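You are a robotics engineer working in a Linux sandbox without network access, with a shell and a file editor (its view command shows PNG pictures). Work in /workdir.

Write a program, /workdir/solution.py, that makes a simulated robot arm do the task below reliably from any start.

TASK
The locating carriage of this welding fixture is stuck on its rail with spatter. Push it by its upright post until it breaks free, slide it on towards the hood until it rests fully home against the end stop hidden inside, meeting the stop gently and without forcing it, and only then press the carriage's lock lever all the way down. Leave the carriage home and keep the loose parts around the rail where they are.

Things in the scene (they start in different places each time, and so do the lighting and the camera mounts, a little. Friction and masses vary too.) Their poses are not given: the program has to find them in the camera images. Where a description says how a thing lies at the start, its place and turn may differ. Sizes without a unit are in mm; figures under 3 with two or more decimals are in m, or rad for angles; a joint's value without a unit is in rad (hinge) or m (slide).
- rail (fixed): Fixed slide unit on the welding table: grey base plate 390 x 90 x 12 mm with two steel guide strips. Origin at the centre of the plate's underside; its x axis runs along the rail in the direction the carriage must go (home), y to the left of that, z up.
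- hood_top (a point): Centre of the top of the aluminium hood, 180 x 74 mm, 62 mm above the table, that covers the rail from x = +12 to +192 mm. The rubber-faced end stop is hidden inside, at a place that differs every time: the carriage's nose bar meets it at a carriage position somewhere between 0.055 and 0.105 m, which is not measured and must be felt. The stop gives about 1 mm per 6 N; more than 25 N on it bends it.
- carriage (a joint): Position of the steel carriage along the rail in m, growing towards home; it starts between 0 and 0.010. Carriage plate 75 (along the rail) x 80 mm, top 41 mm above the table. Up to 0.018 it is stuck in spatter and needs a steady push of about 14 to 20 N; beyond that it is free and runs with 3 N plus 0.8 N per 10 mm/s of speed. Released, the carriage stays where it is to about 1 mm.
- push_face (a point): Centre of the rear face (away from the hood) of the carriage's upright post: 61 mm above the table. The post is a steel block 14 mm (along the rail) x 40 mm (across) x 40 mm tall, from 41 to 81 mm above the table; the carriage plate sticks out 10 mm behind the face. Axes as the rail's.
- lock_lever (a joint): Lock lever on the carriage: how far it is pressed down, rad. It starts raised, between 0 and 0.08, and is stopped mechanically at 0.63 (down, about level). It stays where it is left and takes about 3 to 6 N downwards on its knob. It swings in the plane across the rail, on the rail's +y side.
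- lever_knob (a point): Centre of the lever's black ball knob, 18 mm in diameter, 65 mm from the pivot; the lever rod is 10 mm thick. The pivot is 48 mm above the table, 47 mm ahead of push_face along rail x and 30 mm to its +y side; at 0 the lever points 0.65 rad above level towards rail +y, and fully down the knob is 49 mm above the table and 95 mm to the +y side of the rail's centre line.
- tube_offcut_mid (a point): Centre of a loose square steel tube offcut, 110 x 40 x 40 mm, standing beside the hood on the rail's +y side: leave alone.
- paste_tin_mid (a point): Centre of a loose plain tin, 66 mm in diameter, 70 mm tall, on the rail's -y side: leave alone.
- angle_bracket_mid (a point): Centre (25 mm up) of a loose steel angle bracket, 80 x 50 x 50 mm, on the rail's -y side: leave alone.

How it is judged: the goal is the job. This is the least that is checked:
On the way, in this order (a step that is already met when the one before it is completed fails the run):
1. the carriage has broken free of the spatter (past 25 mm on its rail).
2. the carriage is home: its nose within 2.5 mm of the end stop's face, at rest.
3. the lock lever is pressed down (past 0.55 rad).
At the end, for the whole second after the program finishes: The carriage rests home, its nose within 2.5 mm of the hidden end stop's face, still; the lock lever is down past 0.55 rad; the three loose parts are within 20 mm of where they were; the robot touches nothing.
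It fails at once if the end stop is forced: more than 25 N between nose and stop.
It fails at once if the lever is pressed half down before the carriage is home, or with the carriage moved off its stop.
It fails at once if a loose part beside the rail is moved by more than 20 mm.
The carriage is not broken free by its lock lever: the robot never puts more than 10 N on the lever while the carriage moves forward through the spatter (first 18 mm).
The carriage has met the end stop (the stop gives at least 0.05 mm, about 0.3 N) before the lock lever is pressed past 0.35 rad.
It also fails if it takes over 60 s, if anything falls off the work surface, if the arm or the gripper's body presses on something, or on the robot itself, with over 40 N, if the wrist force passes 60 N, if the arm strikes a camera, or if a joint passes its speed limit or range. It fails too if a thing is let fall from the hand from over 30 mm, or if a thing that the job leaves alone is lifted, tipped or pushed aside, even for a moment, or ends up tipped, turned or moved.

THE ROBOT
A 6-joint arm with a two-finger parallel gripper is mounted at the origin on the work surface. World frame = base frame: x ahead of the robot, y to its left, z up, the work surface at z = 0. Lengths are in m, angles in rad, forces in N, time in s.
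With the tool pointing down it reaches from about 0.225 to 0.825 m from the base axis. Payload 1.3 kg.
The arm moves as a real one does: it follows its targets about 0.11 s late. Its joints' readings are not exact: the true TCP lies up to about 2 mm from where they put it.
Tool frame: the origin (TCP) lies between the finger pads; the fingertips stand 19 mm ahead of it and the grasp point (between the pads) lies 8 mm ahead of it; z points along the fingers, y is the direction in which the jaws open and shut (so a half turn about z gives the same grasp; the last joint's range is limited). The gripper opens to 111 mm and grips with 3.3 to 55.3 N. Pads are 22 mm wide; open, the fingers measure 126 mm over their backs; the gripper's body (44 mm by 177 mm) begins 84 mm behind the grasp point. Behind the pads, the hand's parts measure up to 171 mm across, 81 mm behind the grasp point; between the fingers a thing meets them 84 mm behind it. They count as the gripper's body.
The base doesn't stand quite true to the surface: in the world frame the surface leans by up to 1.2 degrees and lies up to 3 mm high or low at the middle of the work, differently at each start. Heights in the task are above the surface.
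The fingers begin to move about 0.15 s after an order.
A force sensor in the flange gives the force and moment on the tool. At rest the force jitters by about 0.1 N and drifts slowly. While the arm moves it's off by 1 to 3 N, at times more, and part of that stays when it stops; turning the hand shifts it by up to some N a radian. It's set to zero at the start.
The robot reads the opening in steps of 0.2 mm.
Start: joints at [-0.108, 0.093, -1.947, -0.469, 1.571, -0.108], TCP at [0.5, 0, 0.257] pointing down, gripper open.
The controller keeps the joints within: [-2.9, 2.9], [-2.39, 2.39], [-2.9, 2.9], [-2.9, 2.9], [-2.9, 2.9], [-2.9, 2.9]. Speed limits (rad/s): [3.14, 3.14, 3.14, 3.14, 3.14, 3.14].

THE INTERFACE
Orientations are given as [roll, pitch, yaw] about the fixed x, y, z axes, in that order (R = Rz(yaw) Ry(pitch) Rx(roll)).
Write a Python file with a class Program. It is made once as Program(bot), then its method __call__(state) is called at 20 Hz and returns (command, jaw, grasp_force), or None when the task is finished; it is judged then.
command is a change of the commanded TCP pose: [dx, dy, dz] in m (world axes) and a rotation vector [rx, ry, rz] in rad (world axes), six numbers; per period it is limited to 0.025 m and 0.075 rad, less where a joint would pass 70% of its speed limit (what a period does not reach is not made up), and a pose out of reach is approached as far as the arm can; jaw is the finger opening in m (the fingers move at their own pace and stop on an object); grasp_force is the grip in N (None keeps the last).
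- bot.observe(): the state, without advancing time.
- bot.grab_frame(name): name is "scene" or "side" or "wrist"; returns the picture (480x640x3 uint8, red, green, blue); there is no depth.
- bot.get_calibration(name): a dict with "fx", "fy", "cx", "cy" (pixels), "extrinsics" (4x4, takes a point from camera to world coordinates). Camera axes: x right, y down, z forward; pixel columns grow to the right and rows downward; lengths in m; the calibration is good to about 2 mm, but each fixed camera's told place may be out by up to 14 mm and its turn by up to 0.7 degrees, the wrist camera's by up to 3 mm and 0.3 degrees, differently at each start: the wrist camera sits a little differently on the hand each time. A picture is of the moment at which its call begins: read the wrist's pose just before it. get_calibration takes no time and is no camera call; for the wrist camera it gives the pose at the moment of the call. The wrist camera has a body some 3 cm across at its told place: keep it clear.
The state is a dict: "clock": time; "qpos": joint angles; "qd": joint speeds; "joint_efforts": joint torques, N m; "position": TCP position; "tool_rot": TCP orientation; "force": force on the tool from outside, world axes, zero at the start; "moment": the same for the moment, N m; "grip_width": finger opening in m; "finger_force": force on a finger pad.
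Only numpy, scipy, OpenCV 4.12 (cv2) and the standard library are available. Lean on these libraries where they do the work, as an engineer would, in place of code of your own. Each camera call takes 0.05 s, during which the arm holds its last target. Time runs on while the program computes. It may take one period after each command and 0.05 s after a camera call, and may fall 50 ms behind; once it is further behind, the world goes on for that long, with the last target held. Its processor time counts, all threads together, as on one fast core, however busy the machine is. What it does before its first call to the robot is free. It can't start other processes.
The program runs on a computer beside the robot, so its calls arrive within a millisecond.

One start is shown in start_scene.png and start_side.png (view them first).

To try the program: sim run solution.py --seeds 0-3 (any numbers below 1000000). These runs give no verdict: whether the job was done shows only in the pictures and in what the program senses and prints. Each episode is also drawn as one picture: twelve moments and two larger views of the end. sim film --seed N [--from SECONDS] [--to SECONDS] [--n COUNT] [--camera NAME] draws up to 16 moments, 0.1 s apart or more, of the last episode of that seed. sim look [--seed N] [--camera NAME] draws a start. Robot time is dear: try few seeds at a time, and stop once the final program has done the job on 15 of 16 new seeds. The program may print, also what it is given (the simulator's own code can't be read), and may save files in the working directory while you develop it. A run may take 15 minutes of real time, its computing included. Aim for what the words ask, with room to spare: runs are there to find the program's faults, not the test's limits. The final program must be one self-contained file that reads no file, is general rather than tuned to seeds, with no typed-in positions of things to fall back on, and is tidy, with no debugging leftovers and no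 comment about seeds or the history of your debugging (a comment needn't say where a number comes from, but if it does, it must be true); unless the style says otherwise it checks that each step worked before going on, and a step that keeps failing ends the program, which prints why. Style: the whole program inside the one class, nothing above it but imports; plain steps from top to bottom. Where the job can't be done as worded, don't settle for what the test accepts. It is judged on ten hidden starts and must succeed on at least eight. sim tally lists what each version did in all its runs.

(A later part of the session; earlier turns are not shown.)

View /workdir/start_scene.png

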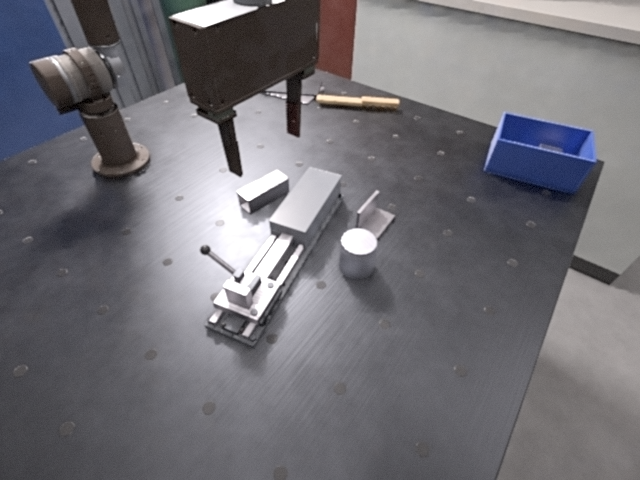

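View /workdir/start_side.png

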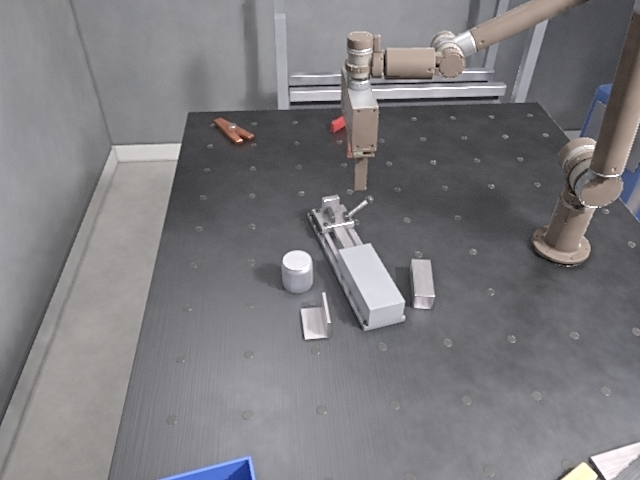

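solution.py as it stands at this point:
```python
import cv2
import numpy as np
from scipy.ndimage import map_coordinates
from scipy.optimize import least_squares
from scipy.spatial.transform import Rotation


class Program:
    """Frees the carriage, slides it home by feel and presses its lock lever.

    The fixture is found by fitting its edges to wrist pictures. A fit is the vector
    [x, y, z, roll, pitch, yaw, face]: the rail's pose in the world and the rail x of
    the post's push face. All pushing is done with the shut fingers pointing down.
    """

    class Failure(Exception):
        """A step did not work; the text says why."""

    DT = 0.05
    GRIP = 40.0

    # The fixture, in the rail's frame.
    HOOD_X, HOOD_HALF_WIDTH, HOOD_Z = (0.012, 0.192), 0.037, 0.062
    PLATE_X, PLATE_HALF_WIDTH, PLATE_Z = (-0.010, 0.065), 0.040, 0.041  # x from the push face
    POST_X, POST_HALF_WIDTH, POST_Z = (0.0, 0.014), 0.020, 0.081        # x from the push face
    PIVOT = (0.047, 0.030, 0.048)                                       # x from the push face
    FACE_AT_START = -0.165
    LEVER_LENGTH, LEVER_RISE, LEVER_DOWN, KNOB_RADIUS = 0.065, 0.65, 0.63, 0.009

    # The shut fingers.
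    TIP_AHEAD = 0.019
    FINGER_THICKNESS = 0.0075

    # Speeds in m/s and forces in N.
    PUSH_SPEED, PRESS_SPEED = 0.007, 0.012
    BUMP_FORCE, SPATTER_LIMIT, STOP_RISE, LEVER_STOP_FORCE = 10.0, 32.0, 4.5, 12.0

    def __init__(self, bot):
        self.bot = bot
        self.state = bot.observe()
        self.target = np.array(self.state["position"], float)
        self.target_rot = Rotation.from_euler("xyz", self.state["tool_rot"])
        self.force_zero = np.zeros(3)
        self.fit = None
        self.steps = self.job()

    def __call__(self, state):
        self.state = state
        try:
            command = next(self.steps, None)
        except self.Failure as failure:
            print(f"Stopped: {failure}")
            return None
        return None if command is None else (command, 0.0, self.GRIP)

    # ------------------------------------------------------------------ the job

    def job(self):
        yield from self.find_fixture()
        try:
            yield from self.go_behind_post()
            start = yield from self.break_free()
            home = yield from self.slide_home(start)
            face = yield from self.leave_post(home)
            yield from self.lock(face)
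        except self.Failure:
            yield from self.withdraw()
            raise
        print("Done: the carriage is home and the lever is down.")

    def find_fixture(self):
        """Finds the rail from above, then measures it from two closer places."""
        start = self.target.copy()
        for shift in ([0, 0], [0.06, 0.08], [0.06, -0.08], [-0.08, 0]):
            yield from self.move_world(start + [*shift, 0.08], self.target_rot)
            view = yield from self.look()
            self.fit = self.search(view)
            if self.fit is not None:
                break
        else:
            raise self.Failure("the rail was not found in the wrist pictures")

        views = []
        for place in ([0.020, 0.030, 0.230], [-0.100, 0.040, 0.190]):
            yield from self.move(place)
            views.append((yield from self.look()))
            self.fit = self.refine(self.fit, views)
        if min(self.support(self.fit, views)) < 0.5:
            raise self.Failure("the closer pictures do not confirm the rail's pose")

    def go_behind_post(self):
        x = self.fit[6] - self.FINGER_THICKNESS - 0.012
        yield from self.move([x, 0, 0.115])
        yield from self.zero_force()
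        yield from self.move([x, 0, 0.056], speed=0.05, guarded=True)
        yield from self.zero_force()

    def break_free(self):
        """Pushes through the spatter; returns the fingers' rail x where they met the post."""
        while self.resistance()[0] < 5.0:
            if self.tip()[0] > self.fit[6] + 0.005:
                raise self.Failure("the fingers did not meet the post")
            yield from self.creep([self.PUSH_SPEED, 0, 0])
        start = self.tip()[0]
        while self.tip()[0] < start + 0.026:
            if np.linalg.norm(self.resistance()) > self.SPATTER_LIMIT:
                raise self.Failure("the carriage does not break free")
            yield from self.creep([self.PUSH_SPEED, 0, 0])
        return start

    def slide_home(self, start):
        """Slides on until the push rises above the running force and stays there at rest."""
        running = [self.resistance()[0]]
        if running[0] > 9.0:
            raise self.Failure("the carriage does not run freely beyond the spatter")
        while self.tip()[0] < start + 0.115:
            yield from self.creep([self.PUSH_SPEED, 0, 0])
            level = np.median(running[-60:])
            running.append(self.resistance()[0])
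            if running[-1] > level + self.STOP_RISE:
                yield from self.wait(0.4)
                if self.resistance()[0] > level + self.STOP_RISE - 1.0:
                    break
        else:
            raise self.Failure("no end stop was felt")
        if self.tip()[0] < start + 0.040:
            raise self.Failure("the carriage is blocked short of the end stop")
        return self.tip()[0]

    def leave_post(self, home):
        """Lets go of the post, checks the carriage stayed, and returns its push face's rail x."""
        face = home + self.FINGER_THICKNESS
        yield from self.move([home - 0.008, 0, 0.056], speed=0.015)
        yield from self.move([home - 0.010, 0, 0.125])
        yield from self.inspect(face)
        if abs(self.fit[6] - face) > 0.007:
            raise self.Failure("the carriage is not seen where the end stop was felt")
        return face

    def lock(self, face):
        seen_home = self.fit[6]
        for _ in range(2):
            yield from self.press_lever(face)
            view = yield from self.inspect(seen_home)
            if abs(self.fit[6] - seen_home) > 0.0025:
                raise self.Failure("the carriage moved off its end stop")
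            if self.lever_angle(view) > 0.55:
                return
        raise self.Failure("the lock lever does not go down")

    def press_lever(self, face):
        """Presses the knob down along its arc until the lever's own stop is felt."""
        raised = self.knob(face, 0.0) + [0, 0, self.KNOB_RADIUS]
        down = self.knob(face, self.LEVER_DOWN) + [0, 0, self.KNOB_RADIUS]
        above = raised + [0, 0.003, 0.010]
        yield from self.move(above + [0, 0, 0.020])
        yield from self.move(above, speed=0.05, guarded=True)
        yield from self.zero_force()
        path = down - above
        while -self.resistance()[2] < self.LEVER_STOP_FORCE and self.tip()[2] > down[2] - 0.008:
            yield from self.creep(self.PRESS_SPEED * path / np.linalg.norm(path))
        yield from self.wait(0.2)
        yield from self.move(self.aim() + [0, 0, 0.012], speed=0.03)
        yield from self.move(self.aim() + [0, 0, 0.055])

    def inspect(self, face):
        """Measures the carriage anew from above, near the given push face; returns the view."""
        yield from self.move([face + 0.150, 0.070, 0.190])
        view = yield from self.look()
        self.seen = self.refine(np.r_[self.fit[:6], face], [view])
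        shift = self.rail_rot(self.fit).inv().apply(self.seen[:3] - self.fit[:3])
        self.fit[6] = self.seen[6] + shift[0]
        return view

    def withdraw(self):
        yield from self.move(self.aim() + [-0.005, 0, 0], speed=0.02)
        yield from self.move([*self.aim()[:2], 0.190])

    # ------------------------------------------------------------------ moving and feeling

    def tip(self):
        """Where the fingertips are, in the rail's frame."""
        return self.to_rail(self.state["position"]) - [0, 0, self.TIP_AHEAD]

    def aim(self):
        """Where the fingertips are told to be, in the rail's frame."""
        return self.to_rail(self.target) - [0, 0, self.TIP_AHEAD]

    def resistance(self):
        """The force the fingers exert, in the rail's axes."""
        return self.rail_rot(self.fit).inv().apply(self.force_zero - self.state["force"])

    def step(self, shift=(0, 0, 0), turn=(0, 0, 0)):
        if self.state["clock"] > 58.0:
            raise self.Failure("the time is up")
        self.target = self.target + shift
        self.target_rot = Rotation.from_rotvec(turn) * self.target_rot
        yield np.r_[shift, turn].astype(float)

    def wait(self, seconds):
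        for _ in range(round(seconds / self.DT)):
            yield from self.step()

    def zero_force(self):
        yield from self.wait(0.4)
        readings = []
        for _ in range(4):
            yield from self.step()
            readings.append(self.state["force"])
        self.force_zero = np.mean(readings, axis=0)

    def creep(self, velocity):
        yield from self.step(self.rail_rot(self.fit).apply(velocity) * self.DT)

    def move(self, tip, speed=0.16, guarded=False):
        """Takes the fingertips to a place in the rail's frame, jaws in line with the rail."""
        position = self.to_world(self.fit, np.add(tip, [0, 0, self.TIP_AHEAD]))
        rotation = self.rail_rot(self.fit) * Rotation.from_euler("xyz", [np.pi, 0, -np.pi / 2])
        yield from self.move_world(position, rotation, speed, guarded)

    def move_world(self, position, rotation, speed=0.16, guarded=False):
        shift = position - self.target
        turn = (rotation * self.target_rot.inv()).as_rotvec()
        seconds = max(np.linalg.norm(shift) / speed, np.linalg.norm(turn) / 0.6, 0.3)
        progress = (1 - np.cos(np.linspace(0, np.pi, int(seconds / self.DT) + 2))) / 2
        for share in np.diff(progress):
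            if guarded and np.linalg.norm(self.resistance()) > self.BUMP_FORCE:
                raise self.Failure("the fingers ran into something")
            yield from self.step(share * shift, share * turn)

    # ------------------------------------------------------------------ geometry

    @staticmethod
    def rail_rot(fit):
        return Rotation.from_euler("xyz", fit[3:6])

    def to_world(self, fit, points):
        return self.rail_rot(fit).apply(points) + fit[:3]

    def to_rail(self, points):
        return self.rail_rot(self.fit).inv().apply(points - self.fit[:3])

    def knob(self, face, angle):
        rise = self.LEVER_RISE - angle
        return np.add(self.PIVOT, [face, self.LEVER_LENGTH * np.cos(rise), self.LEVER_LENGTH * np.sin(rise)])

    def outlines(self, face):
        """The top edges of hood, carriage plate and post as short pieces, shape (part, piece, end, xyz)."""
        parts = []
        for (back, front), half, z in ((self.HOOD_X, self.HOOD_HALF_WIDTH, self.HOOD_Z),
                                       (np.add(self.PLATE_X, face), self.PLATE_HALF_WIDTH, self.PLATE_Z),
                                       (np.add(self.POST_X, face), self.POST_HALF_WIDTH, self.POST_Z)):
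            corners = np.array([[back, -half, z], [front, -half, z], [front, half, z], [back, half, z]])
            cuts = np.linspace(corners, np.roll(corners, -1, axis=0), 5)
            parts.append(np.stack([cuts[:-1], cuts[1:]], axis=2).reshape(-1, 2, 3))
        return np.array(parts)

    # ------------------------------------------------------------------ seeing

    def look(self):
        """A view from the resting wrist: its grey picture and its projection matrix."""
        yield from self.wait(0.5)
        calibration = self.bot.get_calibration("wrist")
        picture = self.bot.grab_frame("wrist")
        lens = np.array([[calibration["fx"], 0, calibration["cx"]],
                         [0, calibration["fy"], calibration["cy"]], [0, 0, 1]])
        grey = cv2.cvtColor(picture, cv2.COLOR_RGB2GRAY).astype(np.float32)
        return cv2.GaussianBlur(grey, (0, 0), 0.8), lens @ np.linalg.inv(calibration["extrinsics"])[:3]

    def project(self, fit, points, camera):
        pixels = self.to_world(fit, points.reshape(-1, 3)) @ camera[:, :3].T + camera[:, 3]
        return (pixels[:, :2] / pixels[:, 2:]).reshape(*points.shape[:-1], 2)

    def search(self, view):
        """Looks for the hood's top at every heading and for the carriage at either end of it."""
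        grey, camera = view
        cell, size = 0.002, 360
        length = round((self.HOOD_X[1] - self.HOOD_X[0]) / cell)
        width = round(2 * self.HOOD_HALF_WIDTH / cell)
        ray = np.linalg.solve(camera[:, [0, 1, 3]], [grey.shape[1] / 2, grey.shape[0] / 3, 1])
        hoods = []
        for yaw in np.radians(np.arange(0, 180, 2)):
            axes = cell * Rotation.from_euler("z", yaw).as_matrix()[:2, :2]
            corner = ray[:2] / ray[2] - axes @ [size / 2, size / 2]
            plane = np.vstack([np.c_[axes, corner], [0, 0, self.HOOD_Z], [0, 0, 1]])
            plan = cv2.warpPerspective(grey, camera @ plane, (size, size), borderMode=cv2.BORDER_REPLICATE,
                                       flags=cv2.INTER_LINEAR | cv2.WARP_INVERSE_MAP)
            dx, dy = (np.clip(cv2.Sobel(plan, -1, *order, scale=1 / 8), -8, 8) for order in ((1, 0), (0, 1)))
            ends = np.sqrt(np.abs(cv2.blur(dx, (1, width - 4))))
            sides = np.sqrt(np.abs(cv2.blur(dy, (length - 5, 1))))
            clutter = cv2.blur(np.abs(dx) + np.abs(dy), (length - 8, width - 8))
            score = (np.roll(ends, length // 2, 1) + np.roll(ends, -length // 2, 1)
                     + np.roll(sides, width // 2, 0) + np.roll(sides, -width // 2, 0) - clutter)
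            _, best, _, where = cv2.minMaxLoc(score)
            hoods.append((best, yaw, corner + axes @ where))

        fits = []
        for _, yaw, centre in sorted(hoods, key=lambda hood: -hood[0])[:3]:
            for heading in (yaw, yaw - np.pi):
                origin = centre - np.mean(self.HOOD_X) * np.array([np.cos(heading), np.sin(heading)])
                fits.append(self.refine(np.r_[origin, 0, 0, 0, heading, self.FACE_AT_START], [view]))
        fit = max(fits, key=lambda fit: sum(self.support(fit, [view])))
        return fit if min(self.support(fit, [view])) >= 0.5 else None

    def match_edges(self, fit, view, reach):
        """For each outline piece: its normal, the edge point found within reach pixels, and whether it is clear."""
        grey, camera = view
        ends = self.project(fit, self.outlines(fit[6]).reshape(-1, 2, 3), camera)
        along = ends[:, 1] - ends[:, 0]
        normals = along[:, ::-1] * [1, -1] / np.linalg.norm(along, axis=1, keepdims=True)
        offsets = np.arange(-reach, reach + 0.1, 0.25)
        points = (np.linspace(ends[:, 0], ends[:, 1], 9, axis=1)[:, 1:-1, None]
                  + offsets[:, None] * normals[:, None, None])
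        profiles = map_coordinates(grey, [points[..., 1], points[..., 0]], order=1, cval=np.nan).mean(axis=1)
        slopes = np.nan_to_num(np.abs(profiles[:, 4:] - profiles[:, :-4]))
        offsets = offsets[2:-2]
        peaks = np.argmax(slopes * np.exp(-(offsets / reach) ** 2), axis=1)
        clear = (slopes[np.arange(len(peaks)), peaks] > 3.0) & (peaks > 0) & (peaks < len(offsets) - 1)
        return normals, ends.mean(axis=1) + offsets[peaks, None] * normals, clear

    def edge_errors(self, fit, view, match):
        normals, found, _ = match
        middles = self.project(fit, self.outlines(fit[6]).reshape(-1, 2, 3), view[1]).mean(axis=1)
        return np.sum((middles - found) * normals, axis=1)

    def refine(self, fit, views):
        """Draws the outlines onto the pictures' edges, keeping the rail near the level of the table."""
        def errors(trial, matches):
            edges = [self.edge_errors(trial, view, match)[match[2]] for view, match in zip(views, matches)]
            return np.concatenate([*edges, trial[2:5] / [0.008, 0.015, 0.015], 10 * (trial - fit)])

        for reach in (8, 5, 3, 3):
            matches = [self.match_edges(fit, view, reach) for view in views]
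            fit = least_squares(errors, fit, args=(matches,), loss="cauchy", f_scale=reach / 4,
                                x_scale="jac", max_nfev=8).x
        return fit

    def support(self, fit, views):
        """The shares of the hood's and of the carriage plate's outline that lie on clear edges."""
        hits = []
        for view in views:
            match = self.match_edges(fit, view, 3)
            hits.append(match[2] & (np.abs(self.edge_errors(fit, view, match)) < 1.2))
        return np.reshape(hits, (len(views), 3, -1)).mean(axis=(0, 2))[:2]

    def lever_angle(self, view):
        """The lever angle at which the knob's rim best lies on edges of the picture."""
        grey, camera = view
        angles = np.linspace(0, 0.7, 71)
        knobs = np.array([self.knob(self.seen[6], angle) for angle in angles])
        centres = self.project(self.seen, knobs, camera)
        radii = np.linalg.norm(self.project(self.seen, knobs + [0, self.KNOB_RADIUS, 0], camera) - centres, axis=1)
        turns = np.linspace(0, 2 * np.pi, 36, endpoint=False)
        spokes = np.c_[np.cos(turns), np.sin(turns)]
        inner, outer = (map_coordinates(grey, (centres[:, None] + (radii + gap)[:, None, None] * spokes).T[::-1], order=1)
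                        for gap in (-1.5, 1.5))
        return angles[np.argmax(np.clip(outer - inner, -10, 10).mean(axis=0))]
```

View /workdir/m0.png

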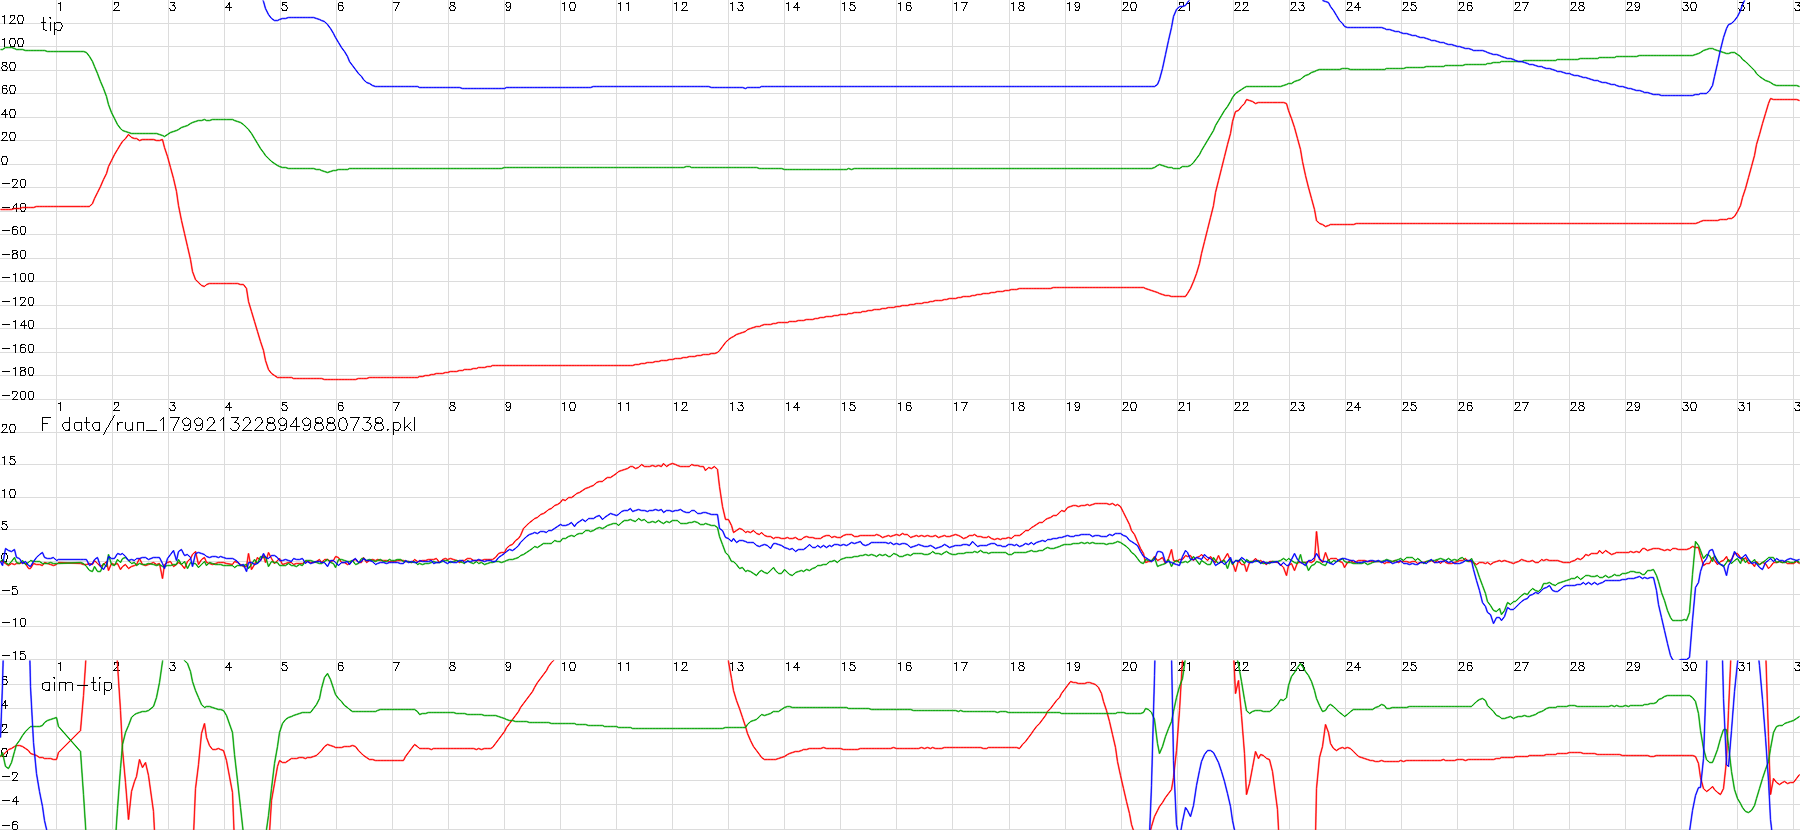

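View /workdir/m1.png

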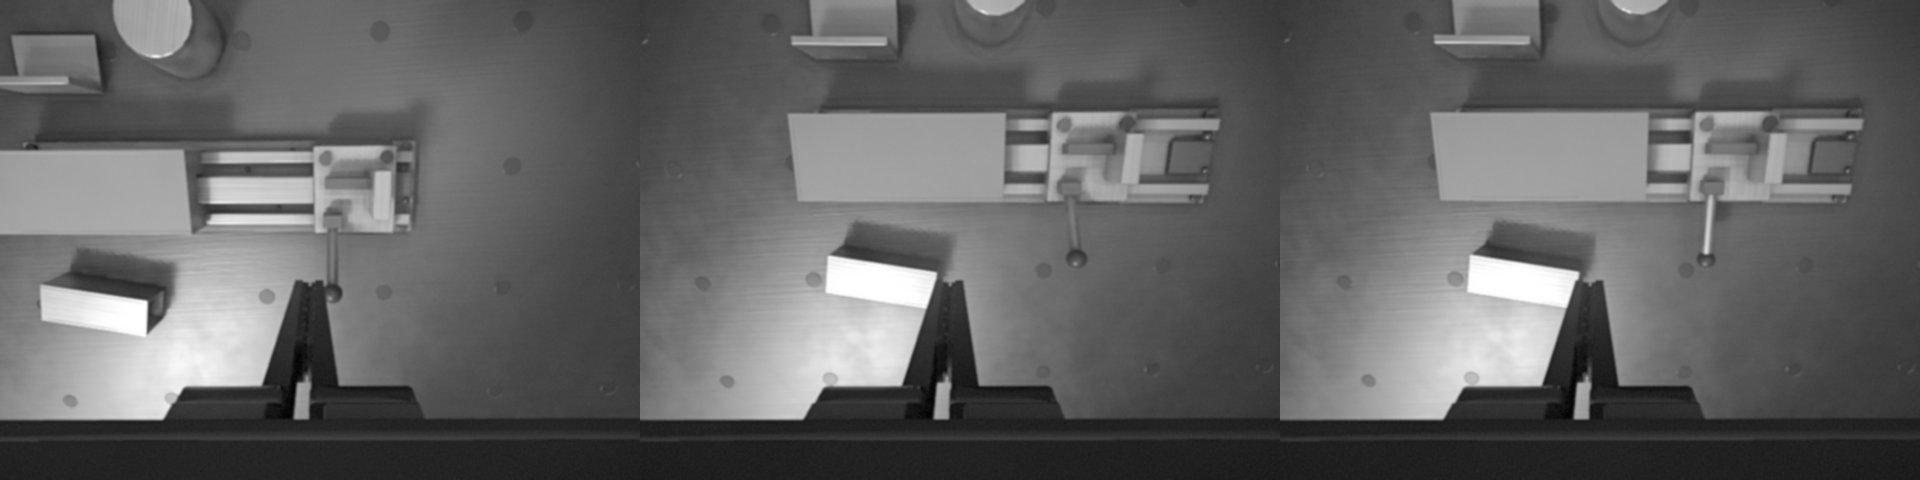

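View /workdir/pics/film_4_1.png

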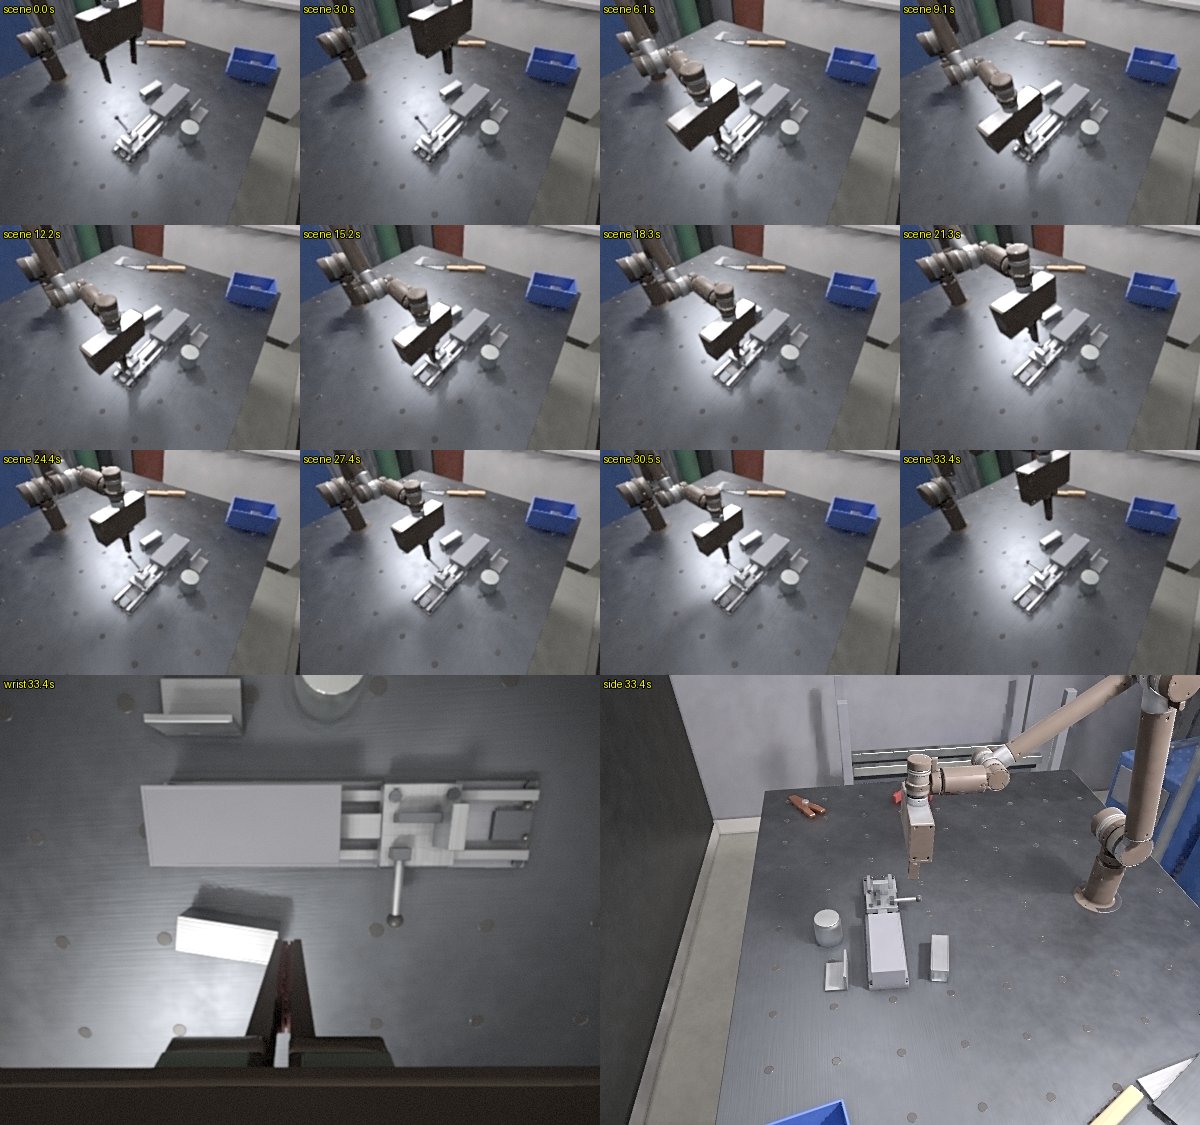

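```bash
cd /workdir; cat > ed.py <<'E'
s=open('solution.py').read()
a=s.index("    # The shut fingers."); b=s.index("    # ------------------------------------------------------------------ moving and feeling")
s=s[:a]+'''    # The robot: its commanded pose at the start, and its shut fingers.
    START_TCP = (0.5, 0.0, 0.257)
    TIP_AHEAD = 0.019
    FINGER_THICKNESS = 0.0075

    # Fingertip heights above the table, speeds in m/s and forces in N.
    PUSH_HEIGHT, CLEAR_HEIGHT, VIEW_HEIGHT = 0.058, 0.125, 0.190
    PUSH_SPEED, PRESS_SPEED = 0.007, 0.009
    BUMP_FORCE, SPATTER_LIMIT = 10.0, 32.0
    RUNNING_FORCE, STOP_RISE, STOP_LIMIT = 3.0, 4.5, 16.0
    LEVER_STOP_FORCE, LEVER_LIMIT, HOMEWARD_LEAN = 10.0, 20.0, 2.0

    def __init__(self, bot):
        self.bot = bot
        self.state = bot.observe()
        self.target = np.array(self.START_TCP)
        self.target_rot = Rotation.from_euler("x", np.pi)
        self.force_zero = np.zeros(3)
        self.fit = None
        self.steps = self.job()

    def __call__(self, state):
        self.state = state
        try:
            command = next(self.steps, None)
        except self.Failure as failure:
            print(f"Stopped: {failure}")
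            return None
        return None if command is None else (command, 0.0, self.GRIP)

    # ------------------------------------------------------------------ the job

    def job(self):
        yield from self.find_fixture()
        try:
            start = yield from self.meet_post()
            yield from self.break_free(start)
            felt_home = yield from self.slide_home(start)
            seen_home = yield from self.leave_post(felt_home)
            yield from self.lock(felt_home, seen_home)
        except self.Failure:
            yield from self.withdraw()
            raise
        print("Done: the carriage is home and the lever is down.")

    def find_fixture(self):
        """Finds the rail from above, then measures it from two closer places."""
        for shift in ([0, 0], [0.06, 0.08], [0.06, -0.08], [-0.08, 0]):
            yield from self.move_world(np.add(self.START_TCP, [*shift, 0.08]), self.target_rot)
            self.fit = self.search((yield from self.look()))
            if self.fit is not None:
                break
        else:
            raise self.Failure("the rail was not found in the wrist pictures")

        views = []
        for place in ([0.020, 0.040, self.VIEW_HEIGHT + 0.040], [-0.080, 0.040, self.VIEW_HEIGHT]):
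            yield from self.move(place)
            views.append((yield from self.look()))
            self.fit = self.refine(self.fit, views)
        if min(self.support(self.fit, views)) < self.MIN_SUPPORT:
            raise self.Failure("the closer pictures do not confirm the rail's pose")

    def meet_post(self):
        """Comes down behind the post and touches it; returns the rail x of its push face."""
        behind = self.fit[6] - self.FINGER_THICKNESS - 0.012
        yield from self.move([behind, 0, self.CLEAR_HEIGHT])
        yield from self.zero_force()
        yield from self.move([behind, 0, self.PUSH_HEIGHT], speed=0.05, guarded=True)
        yield from self.zero_force()
        while self.push()[0] < 5.0:
            if self.finger_front() > self.fit[6] + 0.012:
                raise self.Failure("the fingers did not meet the post")
            yield from self.creep([self.PUSH_SPEED, 0, 0])
        return self.finger_front()

    def break_free(self, start):
        """Pushes through the spatter until the force falls away."""
        peak = 0.0
        while self.finger_front() < start + 0.006 or self.push()[0] > 0.7 * peak:
            peak = max(peak, self.push()[0])
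            if peak > self.SPATTER_LIMIT or self.finger_front() > start + 0.035:
                raise self.Failure("the carriage does not break free")
            yield from self.creep([self.PUSH_SPEED, 0, 0])
        # The arm is wound up like a spring: take back half its lead so the carriage is not flung on.
        lead = self.aim()[0] - self.tip()[0]
        yield from self.move(self.aim() - [lead / 2, 0, 0])
        yield from self.wait(0.4)

    def slide_home(self, start):
        """Slides on until the carriage stalls against a rising force; returns its push face's rail x."""
        forces, places = [], []
        while True:
            yield from self.creep([self.PUSH_SPEED, 0, 0])
            forces.append(self.push()[0])
            places.append(self.finger_front())
            travel = places[-1] - start
            if travel > 0.115:
                raise self.Failure("no end stop was felt")
            if travel < 0.035:
                if forces[-1] > self.SPATTER_LIMIT:
                    raise self.Failure("the carriage is stuck again")
                continue
            if forces[-1] > self.STOP_LIMIT:
                raise self.Failure("the carriage runs too hard to feel the end stop safely")
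            running = np.clip(np.median(forces[-80:]), self.RUNNING_FORCE, 2 * self.RUNNING_FORCE)
            stalled = np.ptp(places[-9:]) < 0.5 * 8 * self.DT * self.PUSH_SPEED
            if stalled and forces[-1] > running + self.STOP_RISE:
                yield from self.wait(0.4)
                if self.push()[0] > running + self.STOP_RISE - 1.0:
                    return self.finger_front()

    def leave_post(self, felt_home):
        """Lets go of the post and checks that the carriage stayed; returns where its push face is seen."""
        behind = felt_home - self.FINGER_THICKNESS - 0.008
        yield from self.move([behind, 0, self.PUSH_HEIGHT], speed=0.012)
        yield from self.move([behind, 0, self.CLEAR_HEIGHT + 0.020], speed=0.08)
        seen_home, _ = yield from self.inspect(felt_home)
        if abs(seen_home - felt_home) > 0.008:
            raise self.Failure("the carriage is not seen where the end stop was felt")
        return seen_home

    def lock(self, felt_home, seen_home):
        """Presses the lever, and checks by feel and by sight that it is down and the carriage still home."""
        for _ in range(2):
            felt_stop = yield from self.press_lever(felt_home)
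            face, angle = yield from self.inspect(felt_home)
            if face < seen_home - 0.0025:
                raise self.Failure("the carriage moved off its end stop")
            if felt_stop and angle > 0.5:
                return
        raise self.Failure("the lock lever does not go down")

    def press_lever(self, face):
        """Presses the knob down along its arc; returns whether the lever's own stop was felt."""
        raised = self.knob(face, 0.0) + [0, 0, self.KNOB_RADIUS]
        bottom = self.knob(face, self.LEVER_DOWN)[2] + self.KNOB_RADIUS
        yield from self.move(raised + [0, 0, 0.040])
        yield from self.move(raised + [0, 0, 0.008], speed=0.05)
        yield from self.zero_force()
        felt_stop = False
        while not felt_stop and self.tip()[2] > bottom - 0.010 and -self.push()[2] < self.LEVER_LIMIT:
            along, across, down = self.push() * [1, 1, -1]
            velocity = np.array([0, 0, -self.PRESS_SPEED])
            if down > 1.5:
                # Go with the top of the knob, give way across the rail and lean lightly towards home.
                height = self.tip()[2] - self.PIVOT[2]
                reach = np.sqrt(self.LEVER_LENGTH ** 2 - (height - self.KNOB_RADIUS) ** 2)
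                velocity[0] = np.clip(0.002 * (self.HOMEWARD_LEAN - along), -0.006, 0.006)
                velocity[1] = self.PRESS_SPEED * height / reach - np.clip(0.001 * across, -0.006, 0.006)
            yield from self.creep(velocity)
            felt_stop = down > self.LEVER_STOP_FORCE and self.tip()[2] < bottom + 0.010
        yield from self.wait(0.2)
        yield from self.move(self.tip() + [0, 0, 0.004], speed=0.01)
        yield from self.move([*self.aim()[:2], self.CLEAR_HEIGHT + 0.020], speed=0.08)
        return felt_stop

    def inspect(self, face):
        """Looks at the carriage near the given place; returns its push face's rail x and the lever's angle."""
        yield from self.move([face + 0.170, 0.070, self.VIEW_HEIGHT])
        view = yield from self.look()
        seen = self.refine(np.r_[self.fit[:6], face], [view])
        if min(self.support(seen, [view])) < self.MIN_SUPPORT:
            raise self.Failure("the carriage is not seen near where it was left")
        return self.to_rail(self.to_world(seen, [seen[6], 0, self.PLATE_Z]))[0], self.lever_angle(seen, view)

    def withdraw(self):
        """Unloads the fingers and lifts them clear."""
        yield from self.move(self.tip() + [-0.003, 0, 0.003], speed=0.02)
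        yield from self.move([*self.aim()[:2], self.VIEW_HEIGHT], speed=0.08)

'''+s[b:]
s=s.replace("    GRIP = 40.0\n","    GRIP = 40.0\n    MIN_SUPPORT = 0.5  # share of an outline that must lie on edges of the picture\n")
s=s.replace("self.resistance()","self.push()").replace("def resistance(","def push(").replace(">= 0.5 else",">= self.MIN_SUPPORT else")
s=s.replace('''    def aim(self):''','''    def finger_front(self):
        """The rail x of the finger face that pushes the post."""
        return self.tip()[0] + self.FINGER_THICKNESS

    def aim(self):''')
s=s.replace("def lever_angle(self, view)","def lever_angle(self, fit, view)").replace("self.seen","fit").replace("speed=0.16","speed=0.13")
open('solution.py','w').write(s)
w=open('wrap.txt').read().replace("%(face,s.fit[6])","%(face,r[0])").replace("if len(views)>1: print('fit',np.round(fit,4),'support',r)","if s.fit is not None: print('fit',np.round(fit,4).tolist(),'support',r)")
open('wrap.txt','w').write(w)
E
python3 ed.py; cat solution.py wrap.txt > dev.py; sim run dev.py --seeds 2-5; python3 plot.py 4
```

View /workdir/m0.png

View /workdir/m1.png

```text
seed 2: ran (42.13 s, 0.23 s of it while the program computed)
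  peaks (forces smoothed over 0.04 s; joint_speed as a share of its limit): {'wrist_N': 16.86, 'joint_speed': 0.18}
  printed:
    fit [0.6353, -0.0629, -0.0028, -0.002, -0.0277, 1.5578, -0.1645] support [0.78125 1.     ]
    fit [0.6346, -0.061, -0.0039, 0.0074, -0.0672, 1.5524, -0.0821] support [0.8125 0.9375]
    lever 0.07
    inspect: expected -0.0807 seen -0.0818
    fit [0.6349, -0.0612, -0.0035, 0.0049, -0.0654, 1.5501, -0.0818] support [0.875  0.9375]
    lever 0.54
    inspect: expected -0.0807 seen -0.0816
    Done: the carriage is home and the lever is down.
    data/run_1799213361847023080.pkl
seed 3: ran (36.61 s, 0.26 s of it while the program computed)
  peaks (forces smoothed over 0.04 s; joint_speed as a share of its limit): {'wrist_N': 16.49, 'joint_speed': 0.2}
  printed:
    fit [0.5104, 0.0742, -0.0019, -0.0131, -0.0277, 1.8701, -0.1599] support [0.875   0.84375]
    fit [0.5091, 0.0749, -0.0046, -0.0064, -0.0507, 1.8734, -0.108] support [0.9375 0.9375]
    lever 0.08
    inspect: expected -0.1066 seen -0.1078
    fit [0.509, 0.0748, -0.0043, -0.0058, -0.0491, 1.8742, -0.108] support [1.     0.9375]
    lever 0.62
    inspect: expected -0.1066 seen -0.1078
    Done: the carriage is home and the lever is down.
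    data/run_1799213361847001076.pkl
seed 4: ran (39.97 s, 0.32 s of it while the program computed)
  peaks (forces smoothed over 0.04 s; joint_speed as a share of its limit): {'wrist_N': 15.79, 'joint_speed': 0.25}
  printed:
    fit [0.5364, 0.0236, 0.0005, 0.0046, -0.009, 1.2779, -0.1586] support [0.84375 0.90625]
    fit [0.5367, 0.0254, -0.0013, 0.0088, -0.0457, 1.279, -0.0824] support [1.     0.9375]
    lever 0.05
    inspect: expected -0.0811 seen -0.0821
    fit [0.5354, 0.0253, 0.0001, 0.0393, -0.034, 1.2828, -0.0816] support [1. 1.]
    lever 0.59
    inspect: expected -0.0811 seen -0.0813
    Done: the carriage is home and the lever is down.
    data/run_1799213361879383753.pkl
seed 5: ran (37.79 s, 0.39 s of it while the program computed)
  peaks (forces smoothed over 0.04 s; joint_speed as a share of its limit): {'wrist_N': 16.87, 'joint_speed': 0.18}
  printed:
    fit [0.5122, 0.1046, -0.002, -0.0092, -0.0172, 1.8129, -0.1662] support [0.75   0.9375]
    fit [0.5112, 0.1043, -0.0025, 0.0024, -0.0254, 1.8128, -0.1082] support [0.75 1.  ]
    lever 0.04
    inspect: expected -0.1082 seen -0.1086
    fit [0.5112, 0.1044, -0.0026, 0.0023, -0.027, 1.8137, -0.1085] support [0.75 1.  ]
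    lever 0.56
    inspect: expected -0.1082 seen -0.1089
    Done: the carriage is home and the lever is down.
    data/run_1799213361847033494.pkl
seed 2 drawn, picture: /workdir/pics/film_8_2.png
seed 3 drawn, picture: /workdir/pics/film_8_3.png
seed 4 drawn, picture: /workdir/pics/film_8_4.png
seed 5 drawn, picture: /workdir/pics/film_8_5.png
4 run
```

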